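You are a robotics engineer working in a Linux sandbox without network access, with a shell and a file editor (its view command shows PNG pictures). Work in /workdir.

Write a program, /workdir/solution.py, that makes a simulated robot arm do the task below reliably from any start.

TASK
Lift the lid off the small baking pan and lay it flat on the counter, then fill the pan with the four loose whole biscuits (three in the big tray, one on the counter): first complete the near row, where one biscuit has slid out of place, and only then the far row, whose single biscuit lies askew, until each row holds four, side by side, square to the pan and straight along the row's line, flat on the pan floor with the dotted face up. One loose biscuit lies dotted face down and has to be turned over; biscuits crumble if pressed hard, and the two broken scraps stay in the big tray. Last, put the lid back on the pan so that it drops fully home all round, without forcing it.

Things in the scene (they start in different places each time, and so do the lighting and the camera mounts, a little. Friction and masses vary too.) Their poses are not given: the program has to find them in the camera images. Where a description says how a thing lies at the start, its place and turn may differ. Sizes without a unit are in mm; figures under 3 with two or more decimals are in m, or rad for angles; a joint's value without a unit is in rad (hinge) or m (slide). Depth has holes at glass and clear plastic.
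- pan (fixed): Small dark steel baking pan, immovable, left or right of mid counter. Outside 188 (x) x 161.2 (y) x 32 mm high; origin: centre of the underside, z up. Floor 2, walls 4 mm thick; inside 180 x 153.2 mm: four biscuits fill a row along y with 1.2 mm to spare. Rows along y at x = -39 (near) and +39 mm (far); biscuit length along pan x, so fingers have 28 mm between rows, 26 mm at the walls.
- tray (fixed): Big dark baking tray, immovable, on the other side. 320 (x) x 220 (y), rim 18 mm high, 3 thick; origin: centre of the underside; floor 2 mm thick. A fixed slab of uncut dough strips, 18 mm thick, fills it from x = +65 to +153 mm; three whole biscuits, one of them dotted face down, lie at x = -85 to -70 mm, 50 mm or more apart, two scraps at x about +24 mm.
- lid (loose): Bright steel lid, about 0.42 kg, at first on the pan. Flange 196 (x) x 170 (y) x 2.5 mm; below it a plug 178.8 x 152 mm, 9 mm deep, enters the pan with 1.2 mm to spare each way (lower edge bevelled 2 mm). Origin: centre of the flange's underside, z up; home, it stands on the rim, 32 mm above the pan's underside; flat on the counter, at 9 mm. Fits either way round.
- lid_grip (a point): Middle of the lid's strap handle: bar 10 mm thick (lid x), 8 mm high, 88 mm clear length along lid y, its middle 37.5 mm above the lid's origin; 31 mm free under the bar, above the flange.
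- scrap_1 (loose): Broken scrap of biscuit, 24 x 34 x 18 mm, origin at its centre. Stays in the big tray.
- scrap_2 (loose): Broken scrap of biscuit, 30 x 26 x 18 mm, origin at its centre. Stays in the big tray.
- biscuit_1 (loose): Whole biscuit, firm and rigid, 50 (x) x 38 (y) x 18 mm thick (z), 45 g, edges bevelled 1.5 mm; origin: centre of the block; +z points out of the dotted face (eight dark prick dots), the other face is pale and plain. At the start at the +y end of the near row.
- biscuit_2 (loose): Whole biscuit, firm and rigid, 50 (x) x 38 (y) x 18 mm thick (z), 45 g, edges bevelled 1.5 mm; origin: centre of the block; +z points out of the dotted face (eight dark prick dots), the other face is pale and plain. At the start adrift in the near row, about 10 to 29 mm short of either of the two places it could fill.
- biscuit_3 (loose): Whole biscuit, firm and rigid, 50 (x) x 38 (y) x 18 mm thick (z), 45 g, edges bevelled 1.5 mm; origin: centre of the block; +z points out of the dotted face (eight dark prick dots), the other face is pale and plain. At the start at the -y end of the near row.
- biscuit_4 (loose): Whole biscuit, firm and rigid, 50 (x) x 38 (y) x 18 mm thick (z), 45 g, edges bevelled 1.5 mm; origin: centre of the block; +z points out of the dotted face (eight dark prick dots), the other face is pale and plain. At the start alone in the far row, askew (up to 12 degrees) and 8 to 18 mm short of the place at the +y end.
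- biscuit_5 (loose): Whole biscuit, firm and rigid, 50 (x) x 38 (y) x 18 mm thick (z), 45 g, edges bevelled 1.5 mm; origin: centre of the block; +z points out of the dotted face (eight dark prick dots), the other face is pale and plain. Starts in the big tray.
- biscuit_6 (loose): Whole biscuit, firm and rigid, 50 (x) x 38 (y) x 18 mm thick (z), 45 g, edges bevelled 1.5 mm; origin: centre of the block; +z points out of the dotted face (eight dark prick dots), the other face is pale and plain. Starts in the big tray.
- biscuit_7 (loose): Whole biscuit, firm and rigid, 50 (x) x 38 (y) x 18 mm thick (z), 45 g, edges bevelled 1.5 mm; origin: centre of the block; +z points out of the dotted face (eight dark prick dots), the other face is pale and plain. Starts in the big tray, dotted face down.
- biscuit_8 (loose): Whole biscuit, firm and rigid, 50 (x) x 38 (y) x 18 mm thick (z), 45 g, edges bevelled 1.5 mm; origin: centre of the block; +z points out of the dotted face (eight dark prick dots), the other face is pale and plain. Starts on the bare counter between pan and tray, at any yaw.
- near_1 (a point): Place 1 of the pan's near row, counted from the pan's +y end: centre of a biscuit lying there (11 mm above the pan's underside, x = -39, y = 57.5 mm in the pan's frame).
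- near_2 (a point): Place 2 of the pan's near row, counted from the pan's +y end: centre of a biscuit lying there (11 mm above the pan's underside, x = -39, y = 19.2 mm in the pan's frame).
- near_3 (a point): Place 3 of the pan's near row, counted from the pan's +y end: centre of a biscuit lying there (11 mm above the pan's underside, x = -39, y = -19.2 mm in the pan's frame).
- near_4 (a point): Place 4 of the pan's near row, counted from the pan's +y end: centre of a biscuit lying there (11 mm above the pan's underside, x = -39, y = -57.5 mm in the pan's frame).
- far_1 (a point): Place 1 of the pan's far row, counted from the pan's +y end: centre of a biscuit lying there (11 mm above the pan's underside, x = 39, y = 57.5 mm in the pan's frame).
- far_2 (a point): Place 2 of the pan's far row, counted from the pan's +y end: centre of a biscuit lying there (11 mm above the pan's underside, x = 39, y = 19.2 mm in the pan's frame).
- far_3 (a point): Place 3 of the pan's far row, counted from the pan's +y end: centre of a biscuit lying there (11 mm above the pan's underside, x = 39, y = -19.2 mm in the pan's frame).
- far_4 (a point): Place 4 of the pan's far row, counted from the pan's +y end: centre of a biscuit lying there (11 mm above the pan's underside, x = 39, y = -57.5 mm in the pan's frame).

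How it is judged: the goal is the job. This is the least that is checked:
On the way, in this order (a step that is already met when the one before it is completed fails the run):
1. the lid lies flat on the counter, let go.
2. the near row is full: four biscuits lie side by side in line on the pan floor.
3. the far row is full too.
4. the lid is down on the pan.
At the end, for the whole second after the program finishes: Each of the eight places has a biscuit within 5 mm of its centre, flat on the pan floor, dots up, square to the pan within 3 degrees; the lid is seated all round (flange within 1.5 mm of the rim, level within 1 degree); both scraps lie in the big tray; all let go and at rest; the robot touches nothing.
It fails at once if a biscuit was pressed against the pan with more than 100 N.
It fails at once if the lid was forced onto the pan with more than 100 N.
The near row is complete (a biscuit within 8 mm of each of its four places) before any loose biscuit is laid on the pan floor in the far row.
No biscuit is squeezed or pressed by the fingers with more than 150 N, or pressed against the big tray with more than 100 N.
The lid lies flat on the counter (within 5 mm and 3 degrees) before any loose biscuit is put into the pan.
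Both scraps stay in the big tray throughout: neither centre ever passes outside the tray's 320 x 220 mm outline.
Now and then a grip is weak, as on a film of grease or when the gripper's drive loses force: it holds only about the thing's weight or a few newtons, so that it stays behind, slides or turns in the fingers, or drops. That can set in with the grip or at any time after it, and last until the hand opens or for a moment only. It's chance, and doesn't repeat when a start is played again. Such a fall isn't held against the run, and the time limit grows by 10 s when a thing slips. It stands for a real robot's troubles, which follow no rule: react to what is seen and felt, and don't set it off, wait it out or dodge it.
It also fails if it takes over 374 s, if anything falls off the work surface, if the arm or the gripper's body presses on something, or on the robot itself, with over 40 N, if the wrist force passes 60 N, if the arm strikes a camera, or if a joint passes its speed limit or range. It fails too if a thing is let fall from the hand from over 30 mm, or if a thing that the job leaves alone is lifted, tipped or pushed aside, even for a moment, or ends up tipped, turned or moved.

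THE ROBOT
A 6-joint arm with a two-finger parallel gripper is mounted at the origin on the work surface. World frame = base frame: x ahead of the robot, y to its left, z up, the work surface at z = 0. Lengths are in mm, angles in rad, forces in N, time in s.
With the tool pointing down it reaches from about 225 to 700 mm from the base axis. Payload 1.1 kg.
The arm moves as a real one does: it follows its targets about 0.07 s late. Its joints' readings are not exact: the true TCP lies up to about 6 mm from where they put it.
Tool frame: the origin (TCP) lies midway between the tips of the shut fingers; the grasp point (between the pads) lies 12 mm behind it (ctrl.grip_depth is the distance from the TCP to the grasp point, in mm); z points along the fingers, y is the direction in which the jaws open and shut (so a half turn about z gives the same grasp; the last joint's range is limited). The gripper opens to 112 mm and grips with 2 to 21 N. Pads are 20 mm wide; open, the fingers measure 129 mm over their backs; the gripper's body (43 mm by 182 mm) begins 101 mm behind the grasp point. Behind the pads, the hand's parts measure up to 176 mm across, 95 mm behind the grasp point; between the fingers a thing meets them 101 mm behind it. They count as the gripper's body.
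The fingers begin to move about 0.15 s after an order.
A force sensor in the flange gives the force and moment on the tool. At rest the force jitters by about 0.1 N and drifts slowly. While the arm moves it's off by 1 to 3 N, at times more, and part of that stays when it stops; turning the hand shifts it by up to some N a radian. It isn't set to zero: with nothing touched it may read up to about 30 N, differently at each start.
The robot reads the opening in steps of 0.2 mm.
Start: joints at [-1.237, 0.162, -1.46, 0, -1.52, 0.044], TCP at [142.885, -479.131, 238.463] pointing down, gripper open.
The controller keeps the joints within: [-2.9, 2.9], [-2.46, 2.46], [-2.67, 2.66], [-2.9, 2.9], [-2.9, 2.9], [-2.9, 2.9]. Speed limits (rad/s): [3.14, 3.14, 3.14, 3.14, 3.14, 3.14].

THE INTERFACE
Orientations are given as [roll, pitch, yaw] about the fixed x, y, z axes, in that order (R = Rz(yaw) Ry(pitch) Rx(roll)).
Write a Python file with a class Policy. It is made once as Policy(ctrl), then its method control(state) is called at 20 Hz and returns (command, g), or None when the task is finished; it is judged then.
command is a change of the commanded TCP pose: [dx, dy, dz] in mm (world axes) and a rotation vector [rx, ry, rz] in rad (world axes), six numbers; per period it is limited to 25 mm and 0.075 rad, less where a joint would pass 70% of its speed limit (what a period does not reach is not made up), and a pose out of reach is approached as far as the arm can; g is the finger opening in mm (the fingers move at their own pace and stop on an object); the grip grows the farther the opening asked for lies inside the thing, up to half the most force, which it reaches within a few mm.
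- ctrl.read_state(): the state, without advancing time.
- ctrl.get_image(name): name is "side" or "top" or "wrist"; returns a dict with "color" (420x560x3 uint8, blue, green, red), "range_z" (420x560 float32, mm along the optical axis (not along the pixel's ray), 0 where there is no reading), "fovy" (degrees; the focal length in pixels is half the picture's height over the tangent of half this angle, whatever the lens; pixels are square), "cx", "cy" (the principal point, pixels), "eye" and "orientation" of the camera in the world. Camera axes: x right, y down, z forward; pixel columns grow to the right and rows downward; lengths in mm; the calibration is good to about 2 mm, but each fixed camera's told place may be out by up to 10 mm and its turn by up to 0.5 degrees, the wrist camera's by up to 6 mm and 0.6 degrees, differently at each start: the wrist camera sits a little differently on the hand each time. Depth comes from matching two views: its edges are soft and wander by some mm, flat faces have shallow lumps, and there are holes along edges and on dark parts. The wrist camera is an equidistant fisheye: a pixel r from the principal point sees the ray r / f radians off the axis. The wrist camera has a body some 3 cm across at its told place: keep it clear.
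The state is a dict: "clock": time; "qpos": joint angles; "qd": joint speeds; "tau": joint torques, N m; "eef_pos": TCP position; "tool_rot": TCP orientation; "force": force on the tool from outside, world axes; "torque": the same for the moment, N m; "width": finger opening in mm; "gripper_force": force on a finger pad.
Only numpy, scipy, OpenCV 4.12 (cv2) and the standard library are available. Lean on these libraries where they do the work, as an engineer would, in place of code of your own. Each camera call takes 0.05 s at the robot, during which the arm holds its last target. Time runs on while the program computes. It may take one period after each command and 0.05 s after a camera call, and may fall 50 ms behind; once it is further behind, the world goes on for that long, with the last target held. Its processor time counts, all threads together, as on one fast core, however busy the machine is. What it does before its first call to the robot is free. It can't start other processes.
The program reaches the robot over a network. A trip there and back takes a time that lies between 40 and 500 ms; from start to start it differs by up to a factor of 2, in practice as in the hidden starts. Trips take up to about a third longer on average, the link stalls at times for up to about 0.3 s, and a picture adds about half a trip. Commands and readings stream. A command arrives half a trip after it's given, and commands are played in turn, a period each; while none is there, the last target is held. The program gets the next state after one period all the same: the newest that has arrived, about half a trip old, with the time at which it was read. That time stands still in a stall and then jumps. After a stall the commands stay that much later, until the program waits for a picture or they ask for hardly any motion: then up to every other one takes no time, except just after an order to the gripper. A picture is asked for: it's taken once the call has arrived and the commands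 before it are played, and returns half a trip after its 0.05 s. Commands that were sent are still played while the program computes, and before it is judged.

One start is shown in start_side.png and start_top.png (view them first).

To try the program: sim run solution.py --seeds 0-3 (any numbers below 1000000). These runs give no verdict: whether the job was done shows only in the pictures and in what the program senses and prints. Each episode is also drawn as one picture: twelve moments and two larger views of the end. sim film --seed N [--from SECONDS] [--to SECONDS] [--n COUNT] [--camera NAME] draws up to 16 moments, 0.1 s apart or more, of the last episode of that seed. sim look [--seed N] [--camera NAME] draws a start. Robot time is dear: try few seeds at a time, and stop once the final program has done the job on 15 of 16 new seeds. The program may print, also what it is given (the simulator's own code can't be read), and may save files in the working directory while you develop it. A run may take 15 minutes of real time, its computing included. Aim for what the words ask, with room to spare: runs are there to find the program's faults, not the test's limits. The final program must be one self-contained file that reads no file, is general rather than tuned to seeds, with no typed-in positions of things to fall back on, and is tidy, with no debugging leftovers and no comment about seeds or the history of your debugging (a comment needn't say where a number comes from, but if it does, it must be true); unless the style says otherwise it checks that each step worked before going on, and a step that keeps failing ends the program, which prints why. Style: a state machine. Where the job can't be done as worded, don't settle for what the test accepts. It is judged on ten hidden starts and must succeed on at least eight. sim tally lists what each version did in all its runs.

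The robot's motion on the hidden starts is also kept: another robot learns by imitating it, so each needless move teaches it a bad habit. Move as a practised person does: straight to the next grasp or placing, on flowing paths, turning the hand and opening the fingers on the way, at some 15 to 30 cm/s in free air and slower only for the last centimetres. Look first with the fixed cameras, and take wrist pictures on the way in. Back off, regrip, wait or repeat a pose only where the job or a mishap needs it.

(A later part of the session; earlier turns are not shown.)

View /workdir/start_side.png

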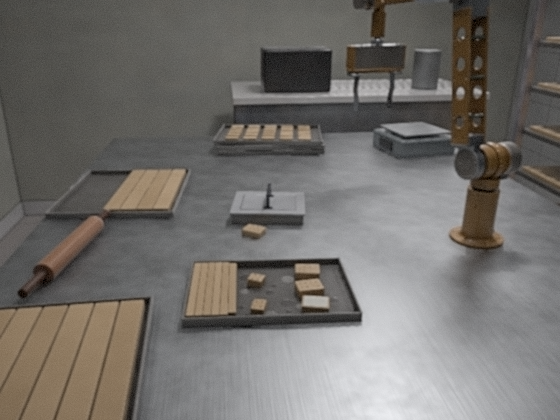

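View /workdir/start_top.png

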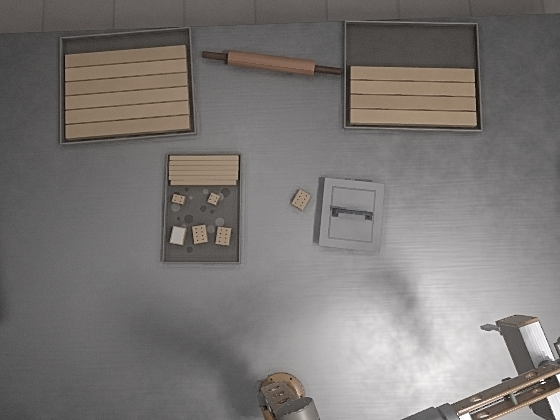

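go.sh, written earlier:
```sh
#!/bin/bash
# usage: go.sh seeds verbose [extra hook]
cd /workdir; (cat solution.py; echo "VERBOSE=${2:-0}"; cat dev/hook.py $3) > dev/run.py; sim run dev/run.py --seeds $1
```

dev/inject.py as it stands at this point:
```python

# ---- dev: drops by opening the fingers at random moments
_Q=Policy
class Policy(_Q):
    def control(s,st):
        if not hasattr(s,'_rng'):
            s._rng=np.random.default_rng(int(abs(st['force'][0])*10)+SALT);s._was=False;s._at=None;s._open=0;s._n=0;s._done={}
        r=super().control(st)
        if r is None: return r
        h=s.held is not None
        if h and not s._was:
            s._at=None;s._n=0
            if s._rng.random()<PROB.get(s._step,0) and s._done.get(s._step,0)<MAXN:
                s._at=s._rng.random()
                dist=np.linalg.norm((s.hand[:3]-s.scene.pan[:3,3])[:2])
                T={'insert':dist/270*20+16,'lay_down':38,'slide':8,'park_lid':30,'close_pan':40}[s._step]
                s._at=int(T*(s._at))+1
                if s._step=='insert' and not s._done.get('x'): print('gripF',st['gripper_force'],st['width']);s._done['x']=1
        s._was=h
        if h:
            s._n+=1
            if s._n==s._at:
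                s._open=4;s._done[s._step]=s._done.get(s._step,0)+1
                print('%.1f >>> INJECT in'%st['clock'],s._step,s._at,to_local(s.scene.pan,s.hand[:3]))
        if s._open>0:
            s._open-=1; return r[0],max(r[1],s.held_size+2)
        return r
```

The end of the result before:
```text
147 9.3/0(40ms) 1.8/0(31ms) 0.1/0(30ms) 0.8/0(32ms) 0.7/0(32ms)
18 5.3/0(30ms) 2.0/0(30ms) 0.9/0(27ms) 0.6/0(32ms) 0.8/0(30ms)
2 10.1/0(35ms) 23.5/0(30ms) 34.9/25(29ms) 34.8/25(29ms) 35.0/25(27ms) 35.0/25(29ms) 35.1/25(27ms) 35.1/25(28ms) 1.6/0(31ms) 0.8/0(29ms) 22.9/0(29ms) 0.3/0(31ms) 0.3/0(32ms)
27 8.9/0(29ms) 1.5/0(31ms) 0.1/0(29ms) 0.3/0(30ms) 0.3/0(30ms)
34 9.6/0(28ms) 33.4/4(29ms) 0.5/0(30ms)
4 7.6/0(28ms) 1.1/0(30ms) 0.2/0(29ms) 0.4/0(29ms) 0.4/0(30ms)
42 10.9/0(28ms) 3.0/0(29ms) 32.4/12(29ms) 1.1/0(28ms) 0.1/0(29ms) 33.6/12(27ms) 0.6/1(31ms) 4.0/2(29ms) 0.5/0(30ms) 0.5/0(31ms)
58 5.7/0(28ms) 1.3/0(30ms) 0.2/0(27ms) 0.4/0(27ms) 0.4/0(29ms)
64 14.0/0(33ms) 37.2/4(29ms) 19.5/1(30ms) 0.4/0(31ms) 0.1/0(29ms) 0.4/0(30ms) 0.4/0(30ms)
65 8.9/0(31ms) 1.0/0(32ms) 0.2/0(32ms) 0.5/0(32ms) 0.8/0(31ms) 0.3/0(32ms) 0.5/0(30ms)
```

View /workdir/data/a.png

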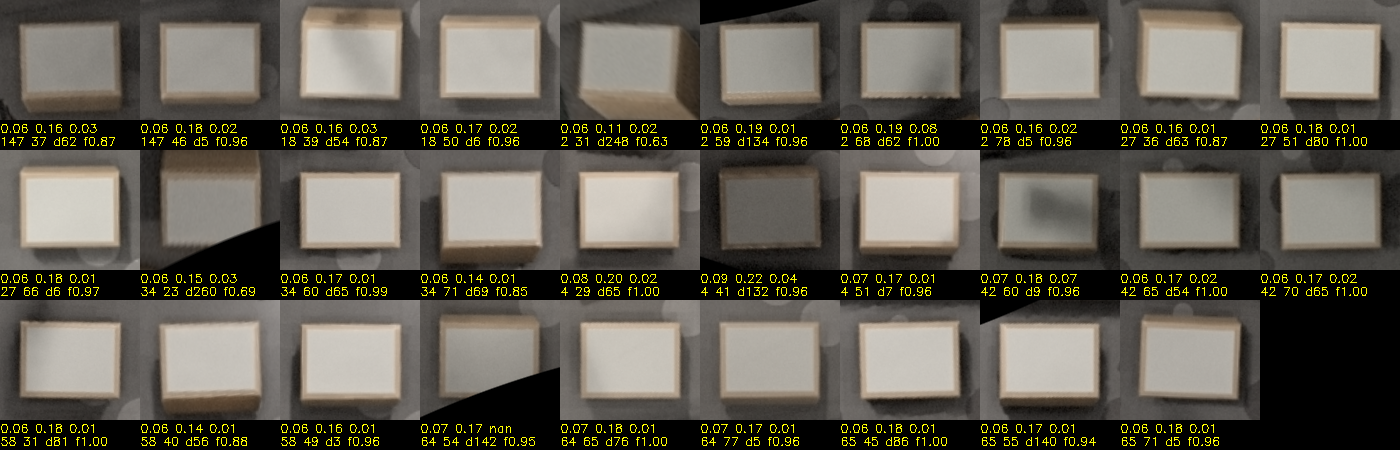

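```bash
cd /workdir; rm data/run_*; echo "SALT=2;MAXN=3;PROB={'insert':.7,'lay_down':.4,'park_lid':.3,'close_pan':.6,'slide':.3}" > dev/cfg.py
python3 - <<'E'
s=open('dev/inject.py').read()
s=s.replace("s._at=int(T*(s._at))+1","s._at=int(T*(s._at))+1\n                if s._step=='insert' and s._rng.random()<.6: s._at=max(1,int(T-s._rng.uniform(2,16)))\n                if s._step=='close_pan': s._at=int(s._rng.uniform(20,45))")
open('dev/inject.py','w').write(s)
E
grep -n "uniform" dev/inject.py | wc -l
cat > dev/brief.sh <<'E'
grep -e '^seed.*ran' -e peaks -e INJECT -e ' s: ' -e FINAL -e DONE -e GAVE -e pkl -e Error -e File -e 'lid False' -e 'lid True.* 3[2-9]\.[0-9 ]*\] yaw.*xx' | cut -c1-330
E
dev/go.sh 7,11-14 1 "dev/cfg.py dev/inject.py" > data/out.txt; sh dev/brief.sh < data/out.txt; head -3 data/out.txt
```

```text
2
seed 7: ran (134.73 s, 0.66 s of it while the program computed)
  peaks (forces smoothed over 0.04 s; joint_speed as a share of its limit): {'wrist_N': 11.97, 'joint_speed': 0.54}
    7.1 >>> INJECT in park_lid 12 [-18.33  -0.03  79.62]
    7.9 s: the lid slipped from the fingers
    26.2 >>> INJECT in insert 31 [-89.94 -81.45  46.  ]
    27.4 s: a biscuit slipped from the fingers
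    36.7 >>> INJECT in insert 14 [-47.65   6.43  47.13]
    37.6 s: a biscuit slipped from the fingers
    41.6 >>> INJECT in insert 13 [-41.2   17.21  35.41]
    42.7 s: a biscuit slipped from the fingers
    47.3 s: a biscuit cannot go in yet and is laid aside
    64.5 >>> INJECT in slide 7 [39.43 51.73  8.5 ]
    83.7 s: a biscuit slipped from the fingers
    124.2 >>> INJECT in close_pan 24 [-132.64    0.05   79.61]
    125.2 s: the lid slipped from the fingers
    130.8 >>> INJECT in close_pan 39 [ 0.39  0.44 78.4 ]
    131.7 s: the lid slipped from the fingers
    FINAL (-38.3 -57.4 11.0 y-0.1 t0.1)* (-39.2 -19.8 11.0 y0.2 t0.4)* (-39.2 18.3 11.0 y-0.0 t0.1)* (-39.4 57.6 11.1 y-0.1 t0.1)* (39.2 -58.0 11.0 y-0.0 t0.0)* (38.8 -19.1 11.0 y-0.2 t0.1)* (39.1 19.4 11.1 y-0.0 t0.1)* (39.1 57.5 11.0 y-0.0 t0.1)*
    DONE
    /workdir/data/run_34.pkl
seed 11: ran (121.19 s, 0.78 s of it while the program computed)
  peaks (forces smoothed over 0.04 s; joint_speed as a share of its limit): {'wrist_N': 16.37, 'joint_speed': 0.56}
    20.4 >>> INJECT in insert 32 [-39.03  18.72  45.8 ]
    21.8 s: a biscuit slipped from the fingers
    27.1 s: a biscuit does not lie true in its place
    28.2 >>> INJECT in slide 5 [39.  56.   8.5]
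    35.4 >>> INJECT in insert 29 [-85.56 139.08  46.  ]
    36.4 s: a biscuit slipped from the fingers
    40.8 >>> INJECT in insert 20 [ 7.71 -3.06 46.  ]
    41.9 s: a biscuit slipped from the fingers
    56.6 s: a biscuit caught on its way in
    57.7 s: a biscuit cannot go in yet and is laid aside
    79.0 >>> INJECT in lay_down 12 [-239.14  488.44   28.38]
    79.9 s: a biscuit slipped from the fingers
    107.7 >>> INJECT in close_pan 34 [-50.7   -0.04  79.53]
    108.9 s: the lid slipped from the fingers
    114.0 >>> INJECT in close_pan 32 [-0.07 -0.16 67.41]
    115.8 s: the lid caught on the rim
    FINAL (-38.9 -57.5 11.0 y0.0 t0.1)* (-38.9 -19.5 10.9 y0.0 t0.2)* (-39.0 19.5 10.9 y-0.0 t0.5)* (-39.0 57.5 11.0 y-0.6 t0.7)* (38.9 -57.5 11.0 y0.0 t0.3)* (38.5 -19.4 11.0 y0.1 t0.2)* (39.0 19.2 10.9 y0.1 t0.1)* (39.0 57.5 10.9 y-0.2 t0.2)*
    DONE
    /workdir/data/run_97.pkl
seed 12: ran (96.48 s, 0.47 s of it while the program computed)
  peaks (forces smoothed over 0.04 s; joint_speed as a share of its limit): {'wrist_N': 6.71, 'joint_speed': 0.5}
    6.6 >>> INJECT in park_lid 16 [-18.34  48.1   79.62]
    7.5 s: the lid slipped from the fingers
    11.3 >>> INJECT in park_lid 18 [-59.07 154.37  79.52]
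    12.1 s: the lid slipped from the fingers
    16.8 >>> INJECT in slide 4 [-39.75  -7.32   8.55]
    18.6 s: a biscuit does not lie true in its place
    26.7 >>> INJECT in insert 36 [-32.74   9.35  46.  ]
    27.5 s: a biscuit slipped from the fingers
    47.4 >>> INJECT in insert 10 [ -25.09 -513.1    46.  ]
    48.4 s: a biscuit slipped from the fingers
    54.5 >>> INJECT in insert 44 [ 31.76 -43.18  46.  ]
    55.5 s: a biscuit slipped from the fingers
    58.4 >>> INJECT in slide 6 [ 40.53 -14.08   8.53]
    74.3 >>> INJECT in lay_down 1 [ -19.21 -592.03   22.26]
    FINAL (-39.0 -57.5 11.1 y-0.2 t0.1)* (-39.2 -19.5 11.1 y-0.1 t0.1)* (-39.6 19.1 11.0 y0.8 t0.2)* (-38.5 57.6 11.1 y-0.8 t0.3)* (39.4 -57.4 11.0 y-0.3 t0.1)* (39.0 -19.2 11.1 y-0.5 t0.2)* (38.3 19.6 11.0 y0.1 t0.2)* (39.5 57.6 11.0 y0.0 t0.2)*
    DONE
    /workdir/data/run_52.pkl
seed 13: ran (99.5 s, 0.72 s of it while the program computed)
  peaks (forces smoothed over 0.04 s; joint_speed as a share of its limit): {'wrist_N': 27.13, 'joint_speed': 0.43}
    8.1 >>> INJECT in park_lid 27 [-151.81   -0.01   79.57]
    9.1 s: the lid slipped from the fingers
    15.8 >>> INJECT in park_lid 20 [-227.27    0.05   74.69]
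    16.7 s: the lid slipped from the fingers
    56.7 >>> INJECT in insert 59 [39.02 15.84 46.  ]
    58.2 s: a biscuit slipped from the fingers
    77.0 >>> INJECT in lay_down 34 [  38.78 -469.57   28.38]
    78.0 s: a biscuit slipped from the fingers
    FINAL (-39.6 -57.4 11.1 y0.1 t0.2)* (-38.8 -19.4 10.9 y0.0 t0.2)* (-39.6 19.1 10.9 y-0.1 t0.2)* (-39.2 57.7 11.0 y-0.1 t0.2)* (38.6 -57.6 10.9 y-0.3 t0.3)* (39.1 -18.9 11.0 y-0.1 t0.2)* (40.7 19.7 11.0 y-0.1 t0.1)* (40.4 57.7 11.0 y-0.1 t0.1)*
    DONE
    /workdir/data/run_32.pkl
seed 14: ran (133.08 s, 0.27 s of it while the program computed)
  peaks (forces smoothed over 0.04 s; joint_speed as a share of its limit): {'wrist_N': 8.87, 'joint_speed': 0.54}
    21.1 >>> INJECT in insert 21 [ -21.01 -127.4    46.  ]
    22.6 s: a biscuit slipped from the fingers
    28.8 >>> INJECT in insert 19 [ -86.6  -478.64   46.  ]
    30.0 s: a biscuit slipped from the fingers
    35.2 >>> INJECT in insert 35 [ -49.83 -117.11   46.  ]
    36.4 s: a biscuit slipped from the fingers
    51.9 >>> INJECT in slide 4 [37.92 47.03  8.51]
    53.8 s: a biscuit does not lie true in its place
    63.7 >>> INJECT in lay_down 23 [ -67.61 -160.58   65.  ]
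    64.6 s: a biscuit slipped from the fingers
    FINAL (-38.8 -57.6 11.3 y-0.6 t1.3)* (-39.2 -19.1 11.0 y-0.2 t0.1)* (-38.8 19.3 11.0 y-0.0 t0.3)* (-39.0 57.5 11.0 y-0.1 t0.1)* (38.7 -58.1 11.0 y-0.2 t0.1)* (39.0 -19.5 11.0 y-0.4 t0.1)* (39.4 19.3 11.1 y-0.1 t0.1)* (40.2 57.5 11.1 y0.0 t0.2)*
    DONE
    /workdir/data/run_80.pkl
seed 7: ran (134.73 s, 0.66 s of it while the program computed)
  peaks (forces smoothed over 0.04 s; joint_speed as a share of its limit): {'wrist_N': 11.97, 'joint_speed': 0.54}
  printed:
```

```bash
cd /workdir; sel(){ awk "/^seed $1: ran/,/pkl/" data/out.txt | awk -v a=$2 -v b=$3 '$1+0>0{t=$1+0} t>=a&&t<=b' | grep -v ' plan $' | sed 's/(~[^)]*)//g; s/([^)]*)\*//g' | cut -c1-260; echo; }; sel 11 21 28; sel 11 40 66; sel 14 21 125; sel 7 42 56; python3 - <<'E'
import pickle,numpy as np
log=pickle.load(open('/workdir/data/run_32.pkl','rb'))[0]
F=np.array([l[0]['force'] for l in log]);d=np.abs(F[:,2]-np.median(F[:,2]));i=d.argmax();print(log[i][0]['clock'],log[i][3],F[i]-np.median(F,0))
for l in log[i-12:i+6]:print(l[0]['clock'],l[3],l[0]['eef_pos'].round(1),l[1][2].round(1),(l[0]['force']-np.median(F,0)).round(1),l[0]['width'])
E
```

```text
    21.8 biscuit_lost (0, 1)
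    21.8 s: a biscuit slipped from the fingers
    22.2 search (0, 1)
        cz 0.82 (-39.0 -57.6 10.9 y0.0 t0.5) (-38.9 -19.5 11.0 y-0.0 t0.2) (-39.1 19.6 11.0 y-0.1 t0.3) (-39.0 57.6 11.1 y0.0 t0.2)    (37.8 48.9 11.0 y1.4 t0.3) 
    23.4 grip_biscuit (1, 0)
    25.3 slide (1, 0)
    26.3 check_place (1, 0)
        cz 0.62 (-38.9 -57.5 10.9 y-0.2 t0.2) (-38.9 -19.5 10.9 y-0.0 t0.1) (-39.1 19.6 10.9 y-0.0 t0.0) (-39.1 57.5 10.9 y-0.0 t0.2)    (38.7 53.0 10.9 y0.2 t0.1) 
    27.1 s: a biscuit does not lie true in its place
    27.1 grip_biscuit (1, 0)
    28.0 slide (1, 0)

    40.8 >>> INJECT in insert 20 [ 7.71 -3.06 46.  ]
        cz 0.69 (-39.0 -57.5 11.0 y0.2 t0.6) (-39.0 -19.5 11.0 y-0.2 t0.6)     (32.2 -28.7 11.0 y7.9 t0.1)  
    41.9 biscuit_lost (1, 3)
    41.9 s: a biscuit slipped from the fingers
    41.9 search (1, 3)
        cz 0.81 (-39.0 -57.5 11.0 y-0.0 t0.2) (-39.1 -19.4 11.0 y0.1 t0.1) (-39.1 19.8 11.0 y-0.0 t0.3) (-39.1 57.9 11.0 y0.1 t0.7)   (32.2 -28.6 10.9 y8.1 t0.2) (40.1 56.0 10.9 y-0.3 t0.3) 
    43.4 grip_biscuit (1, 2)
    45.4 slide (1, 2)
    46.2 check_place (1, 2)
        cz 0.61 (-39.0 -57.3 11.0 y0.1 t0.2) (-39.0 -19.4 10.9 y-0.2 t0.2)     (38.4 -19.7 10.9 y0.1 t0.2)  
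    47.1 grip_biscuit (1, 3)
        cz 0.77     (-226.9 431.0 10.9 y5.8 t0.2) (-239.2 489.0 10.9 y4.0 t179.8)   
    51.8 insert (1, 3)
        cz 0.69 (-39.0 -57.5 11.0 y0.1 t0.4) (-38.8 -19.4 11.0 y-0.2 t0.9)      HELD [-0.02 -0.03 -4.86] tilt 0.8 yaw -0.3
    56.6 s: a biscuit caught on its way in
    56.6 insert (1, 3)
        cz 0.69 (-39.0 -57.5 11.0 y0.1 t0.3) (-38.9 -19.5 11.0 y-0.1 t0.6)      HELD [  0.04  -0.06 -10.12] tilt 3.8 yaw -0.2
    57.7 s: a biscuit cannot go in yet and is laid aside
    57.7 lay_down (1, 3)
        cz 0.45 (-149.8 -160.0 9.0 y0.3 t0.1)        
    62.0 grip_biscuit (1, 3)
    63.0 insert (1, 3)
        cz 0.69 (-39.0 -57.5 11.0 y0.1 t0.4) (-38.8 -19.6 11.0 y-0.1 t0.4)      HELD [ 0.1  -0.09 -7.07] tilt 0.3 yaw -0.2

    21.1 >>> INJECT in insert 21 [ -21.01 -127.4    46.  ]
        cz -0.16    (-39.4 -57.9 11.1 y-0.1 t0.3) (-38.8 19.3 11.1 y-0.1 t0.1) (-39.0 57.5 11.1 y-0.1 t0.2) (37.5 44.0 11.1 y1.1 t0.1) 
    22.6 biscuit_lost (0, 2)
    22.6 s: a biscuit slipped from the fingers
    22.6 search (0, 2)
        cz -0.32    (-45.9 -136.8 9.2 y-23.6 t179.8) (-37.7 -57.2 11.1 y0.1 t0.2)    
    24.0 grip_biscuit (0, 2)
        cz -0.18 (-102.2 -734.2 11.0 y13.9 t0.7) (-96.9 -677.5 11.0 y14.6 t179.9) (-99.7 -605.2 11.0 y-17.3 t0.5)      
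    28.1 insert (0, 2)
    28.8 >>> INJECT in insert 19 [ -86.6  -478.64   46.  ]
    30.0 biscuit_lost (0, 2)
    30.0 s: a biscuit slipped from the fingers
    30.0 search (0, 2)
        cz -0.32   (-86.6 -450.9 9.1 y-10.0 t0.4)      
    31.9 grip_biscuit (0, 2)
    33.5 insert (0, 2)
    35.2 >>> INJECT in insert 35 [ -49.83 -117.11   46.  ]
        cz -0.15    (-57.1 -98.4 18.9 y-18.6 t89.8) (-39.4 -58.0 11.0 y-0.2 t0.0) (-38.8 19.3 11.1 y-0.1 t0.1) (-39.0 57.5 11.0 y-0.1 t0.3) (37.4 44.0 11.1 y1.2 t0.0) 
    36.4 biscuit_lost (0, 2)
    36.4 s: a biscuit slipped from the fingers
    36.4 search (0, 2)
        cz -0.31   (-47.3 -137.0 9.0 y-22.8 t179.8) (-57.7 -98.5 19.0 y-19.2 t88.8) (-39.0 -57.5 11.1 y-0.1 t0.2) (-38.3 19.7 11.0 y-0.1 t0.4)   
    37.7 grip_biscuit (0, 2)
        cz -0.22 (-101.4 -733.6 11.1 y13.7 t0.5) (-96.0 -678.2 11.1 y14.3 t179.8)       
    42.4 insert (0, 2)
        cz -0.15   (-57.7 -98.6 18.8 y-19.7 t88.1)  (-38.8 19.3 11.1 y-0.1 t0.3) (-39.0 57.5 11.1 y-0.0 t0.2) (37.5 44.0 11.1 y1.0 t0.1) HELD [ 0.87 -0.12 -5.42] tilt 0.4 yaw 0.3
    48.2 check_place (0, 2)
        cz -0.02    (-39.3 -57.9 11.0 y-0.1 t0.1) (-39.1 -19.2 11.0 y-0.3 t0.2) (-38.7 19.3 11.1 y-0.1 t0.1) (-38.9 57.5 11.1 y-0.1 t0.3) (37.6 44.0 11.1 y1.1 t0.2) 
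    48.9 grip_biscuit (1, 0)
        cz -0.21      (-38.7 19.3 11.0 y0.0 t0.2) (-39.0 57.5 11.1 y-0.1 t0.4) (37.5 44.1 11.0 y1.2 t0.3) 
    51.8 slide (1, 0)
    51.9 >>> INJECT in slide 4 [37.92 47.03  8.51]
    52.9 check_place (1, 0)
        cz -0.08       (-39.1 57.4 11.1 y-0.1 t0.4) (39.1 50.8 11.1 y-2.1 t0.2) 
    53.8 s: a biscuit does not lie true in its place
    53.8 grip_biscuit (1, 0)
    54.6 slide (1, 0)
    55.8 check_place (1, 0)
        cz -0.07       (-39.6 57.6 11.1 y-0.1 t0.7) (39.6 57.4 11.1 y-0.0 t0.1) 
    56.5 grip_biscuit (1, 3)
        cz -0.22  (-49.6 -137.1 9.1 y-19.0 t179.5) (-57.6 -98.1 18.9 y-19.0 t89.7) (-39.1 -57.7 11.1 y-0.0 t0.1) (-38.9 -19.0 11.0 y-0.3 t0.2) (-38.5 19.5 11.1 y-0.1 t0.2)   
    62.6 lay_down (1, 3)
    63.7 >>> INJECT in lay_down 23 [ -67.61 -160.58   65.  ]
    64.6 biscuit_lost (1, 3)
    64.6 s: a biscuit slipped from the fingers
    64.6 search (1, 3)
        cz -0.30  (-57.3 -170.6 18.1 y-11.6 t39.0) (-44.5 -137.1 9.1 y-22.2 t179.6)      
    66.2 grip_biscuit (1, 3)
    68.4 insert (1, 3)
        cz -0.17   (-39.3 -58.0 11.0 y-0.0 t0.2) (-39.1 -19.2 11.1 y-0.2 t0.2) (-38.7 19.3 11.1 y-0.1 t0.1) (-39.0 57.5 11.1 y-0.0 t0.1) (40.2 57.4 11.1 y-0.0 t0.0) HELD [ 1.01 -0.09 -5.62] tilt 0.1 yaw 0.5
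    72.1 check_place (1, 3)
        cz -0.06   (-39.3 -57.8 11.0 y0.0 t0.1) (-39.1 -19.1 11.1 y-0.2 t0.1) (-38.7 19.3 11.1 y-0.0 t0.3) (-38.9 57.5 11.1 y-0.1 t0.1) (38.8 -58.1 11.0 y-0.2 t0.2) (40.2 57.5 11.0 y-0.1 t0.1) 
    72.9 grip_biscuit (1, 1)
        cz -0.19  (-46.5 -136.9 9.0 y-22.2 t179.8) (-39.1 -57.5 11.0 y-0.0 t0.1) (-38.9 -18.7 11.1 y-0.2 t0.3)   (39.0 -57.7 11.1 y-0.3 t0.0)  
    76.7 lay_down (1, 1)
        cz 0.98  (-47.6 -137.4 19.1 y-23.6 t86.5) (-39.0 -57.5 11.2 y-0.2 t0.7) (-38.8 -18.7 11.2 y-0.3 t0.0)   (39.2 -57.7 11.2 y-1.1 t1.2)  
    80.6 grip_biscuit (1, 1)
    83.2 lay_down (1, 1)
        cz 0.99  (-46.4 -136.5 9.2 y-23.7 t0.7) (-38.8 -57.6 11.3 y-0.6 t1.3) (-38.7 -18.6 11.1 y-0.2 t0.3)   (39.1 -57.7 11.1 y-0.2 t1.0)  
    87.0 grip_biscuit (1, 1)
    88.9 insert (1, 1)
        cz -0.18   (-39.1 -19.2 11.1 y-0.3 t0.4) (-38.8 19.3 11.0 y0.0 t0.1) (-39.0 57.5 11.1 y-0.2 t0.1) (38.8 -58.1 11.0 y-0.2 t0.3) (40.1 57.4 11.2 y0.0 t0.1) HELD [-1.52 -0.14 -4.26] tilt 0.2 yaw 0.2
    92.8 check_place (1, 1)
        cz -0.07    (-39.0 19.2 11.1 y-0.1 t0.2) (-39.3 57.5 11.0 y-0.2 t0.5)  (39.0 19.2 11.0 y-0.2 t0.1) (39.9 57.5 11.1 y0.1 t0.3) 
    93.6 grip_biscuit (1, 2)
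        cz -0.21 (-95.5 -678.1 11.0 y15.0 t179.8)        
    100.3 lay_down (1, 2)
        cz 0.43 (-96.0 -678.1 21.1 y15.0 t87.4)        
    105.2 grip_biscuit (1, 2)
    108.9 lay_down (1, 2)
        cz 0.44 (-96.0 -679.0 11.2 y14.6 t0.5)        
    113.4 grip_biscuit (1, 2)
    115.3 insert (1, 2)
        cz -0.20  (-39.3 -19.3 11.1 y-0.2 t0.1) (-39.0 19.2 11.2 y-0.0 t0.2) (-39.3 57.3 11.1 y-0.1 t0.2)  (39.2 19.2 11.1 y-0.2 t0.1) (40.0 57.4 11.1 y0.1 t0.2) HELD [-1.2  -0.13 -5.42] tilt 0.5 yaw 0.4
    121.0 check_place (1, 2)
        cz -0.02  (-39.2 -19.1 11.0 y-0.2 t0.1) (-38.8 19.3 11.0 y-0.0 t0.3) (-39.0 57.5 11.0 y-0.1 t0.1) (38.7 -58.1 11.0 y-0.2 t0.1) (39.0 -19.5 11.0 y-0.4 t0.1) (39.4 19.3 11.1 y-0.1 t0.1) (40.2 57.5 11.1 y0.0 t0.2) 
    121.8 grip_lid (1, 2)
        lid True [-230.01   -0.46    9.37] yaw -0.21 tilt 0.06 cz -0.20

    42.7 biscuit_lost (0, 1)
    42.7 s: a biscuit slipped from the fingers
    42.7 search (0, 1)
        cz -0.00    (-37.9 -57.4 11.0 y-0.1 t0.4) (-39.0 -19.2 11.2 y0.0 t0.2) (-40.6 19.0 21.1 y-1.6 t21.4) (-39.1 57.3 11.1 y-2.4 t0.3) (40.7 42.5 11.1 y2.6 t0.2) 
    43.9 grip_biscuit (0, 0)
    45.8 insert (0, 0)
        cz 0.11     (-39.9 -19.5 10.9 y-0.2 t0.2)  (39.9 42.1 11.0 y2.5 t0.1) HELD [ 0.56 -0.17 -4.99] tilt 1.1 yaw 0.1
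    47.3 s: a biscuit cannot go in yet and is laid aside
    47.3 lay_down (0, 0)
        cz 0.12       (-179.8 159.7 9.0 y-0.1 t0.2)  
    51.4 grip_biscuit (0, 0)
        cz 0.10    (-37.9 -57.3 11.0 y0.1 t0.6) (-39.1 -19.2 10.9 y-0.2 t0.2) (-39.0 57.4 11.0 y-1.9 t0.4)  (40.7 42.4 11.0 y2.6 t0.1) 
    53.3 grip_biscuit (0, 1)
        cz 0.07       (-179.0 160.1 9.1 y0.3 t0.5)  

16.9917 lid_lost [-8.53705438 -7.07745091 24.87277173]
16.4083 park_lid [363.5 361.7  57.3] 39.9 [-0.  -0.  -0.3] 11.899
16.4583 park_lid [362.5 359.9  53.5] 38.4 [ 0.8  0.7 -0.1] 9.780000000000001
16.5083 park_lid [361.5 358.   51. ] 38.4 [-0.7  0.3  0.4] 7.335
16.5417 park_lid [361.3 358.2  50.7] 38.4 [-1.9 -0.4  4.5] 6.683000000000001
16.5917 park_lid [361.1 358.4  50.5] 38.4 [-2.3 -2.2  9.1] 6.194
16.6583 park_lid [361.1 358.4  50.4] 38.4 [-4.5 -2.9 13.7] 6.031
16.7167 lid_lost [361.1 358.4  50.3] 39.3 [-5.6 -4.1 17.4] 6.031
16.7667 lid_lost [361.1 358.4  50.2] 41.8 [-6.8 -5.5 20.6] 6.031
16.7833 lid_lost [361.1 358.5  50.2] 46.1 [-6.9 -5.7 21.3] 6.031
16.8333 lid_lost [361.2 358.5  50.1] 52.1 [-8.3 -6.6 24.6] 6.031
16.9167 lid_lost [361.2 358.5  50.1] 59.8 [-8.5 -7.4 24.8] 6.031
16.95 lid_lost [361.2 358.5  50.1] 69.3 [-8.4 -7.3 24.7] 6.031
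16.9917 lid_lost [361.2 358.5  50.1] 78.7 [-8.5 -7.1 24.9] 6.031
17.075 lid_lost [361.2 358.5  50.1] 87.1 [-8.6 -7.  24.5] 6.031
17.125 lid_lost [361.1 358.5  50.2] 95.2 [-6.7 -5.4 19.2] 6.031
17.1417 lid_lost [361.2 358.4  50.3] 102.9 [-5.1 -4.5 15.6] 6.194
17.1917 lid_lost [362.6 357.8  50.7] 110.3 [ 0.2 -0.4  3.2] 9.780000000000001
17.2667 lid_lost [362.5 354.9  53.8] 117.5 [ 1.4 -0.2 -1. ] 18.419
```

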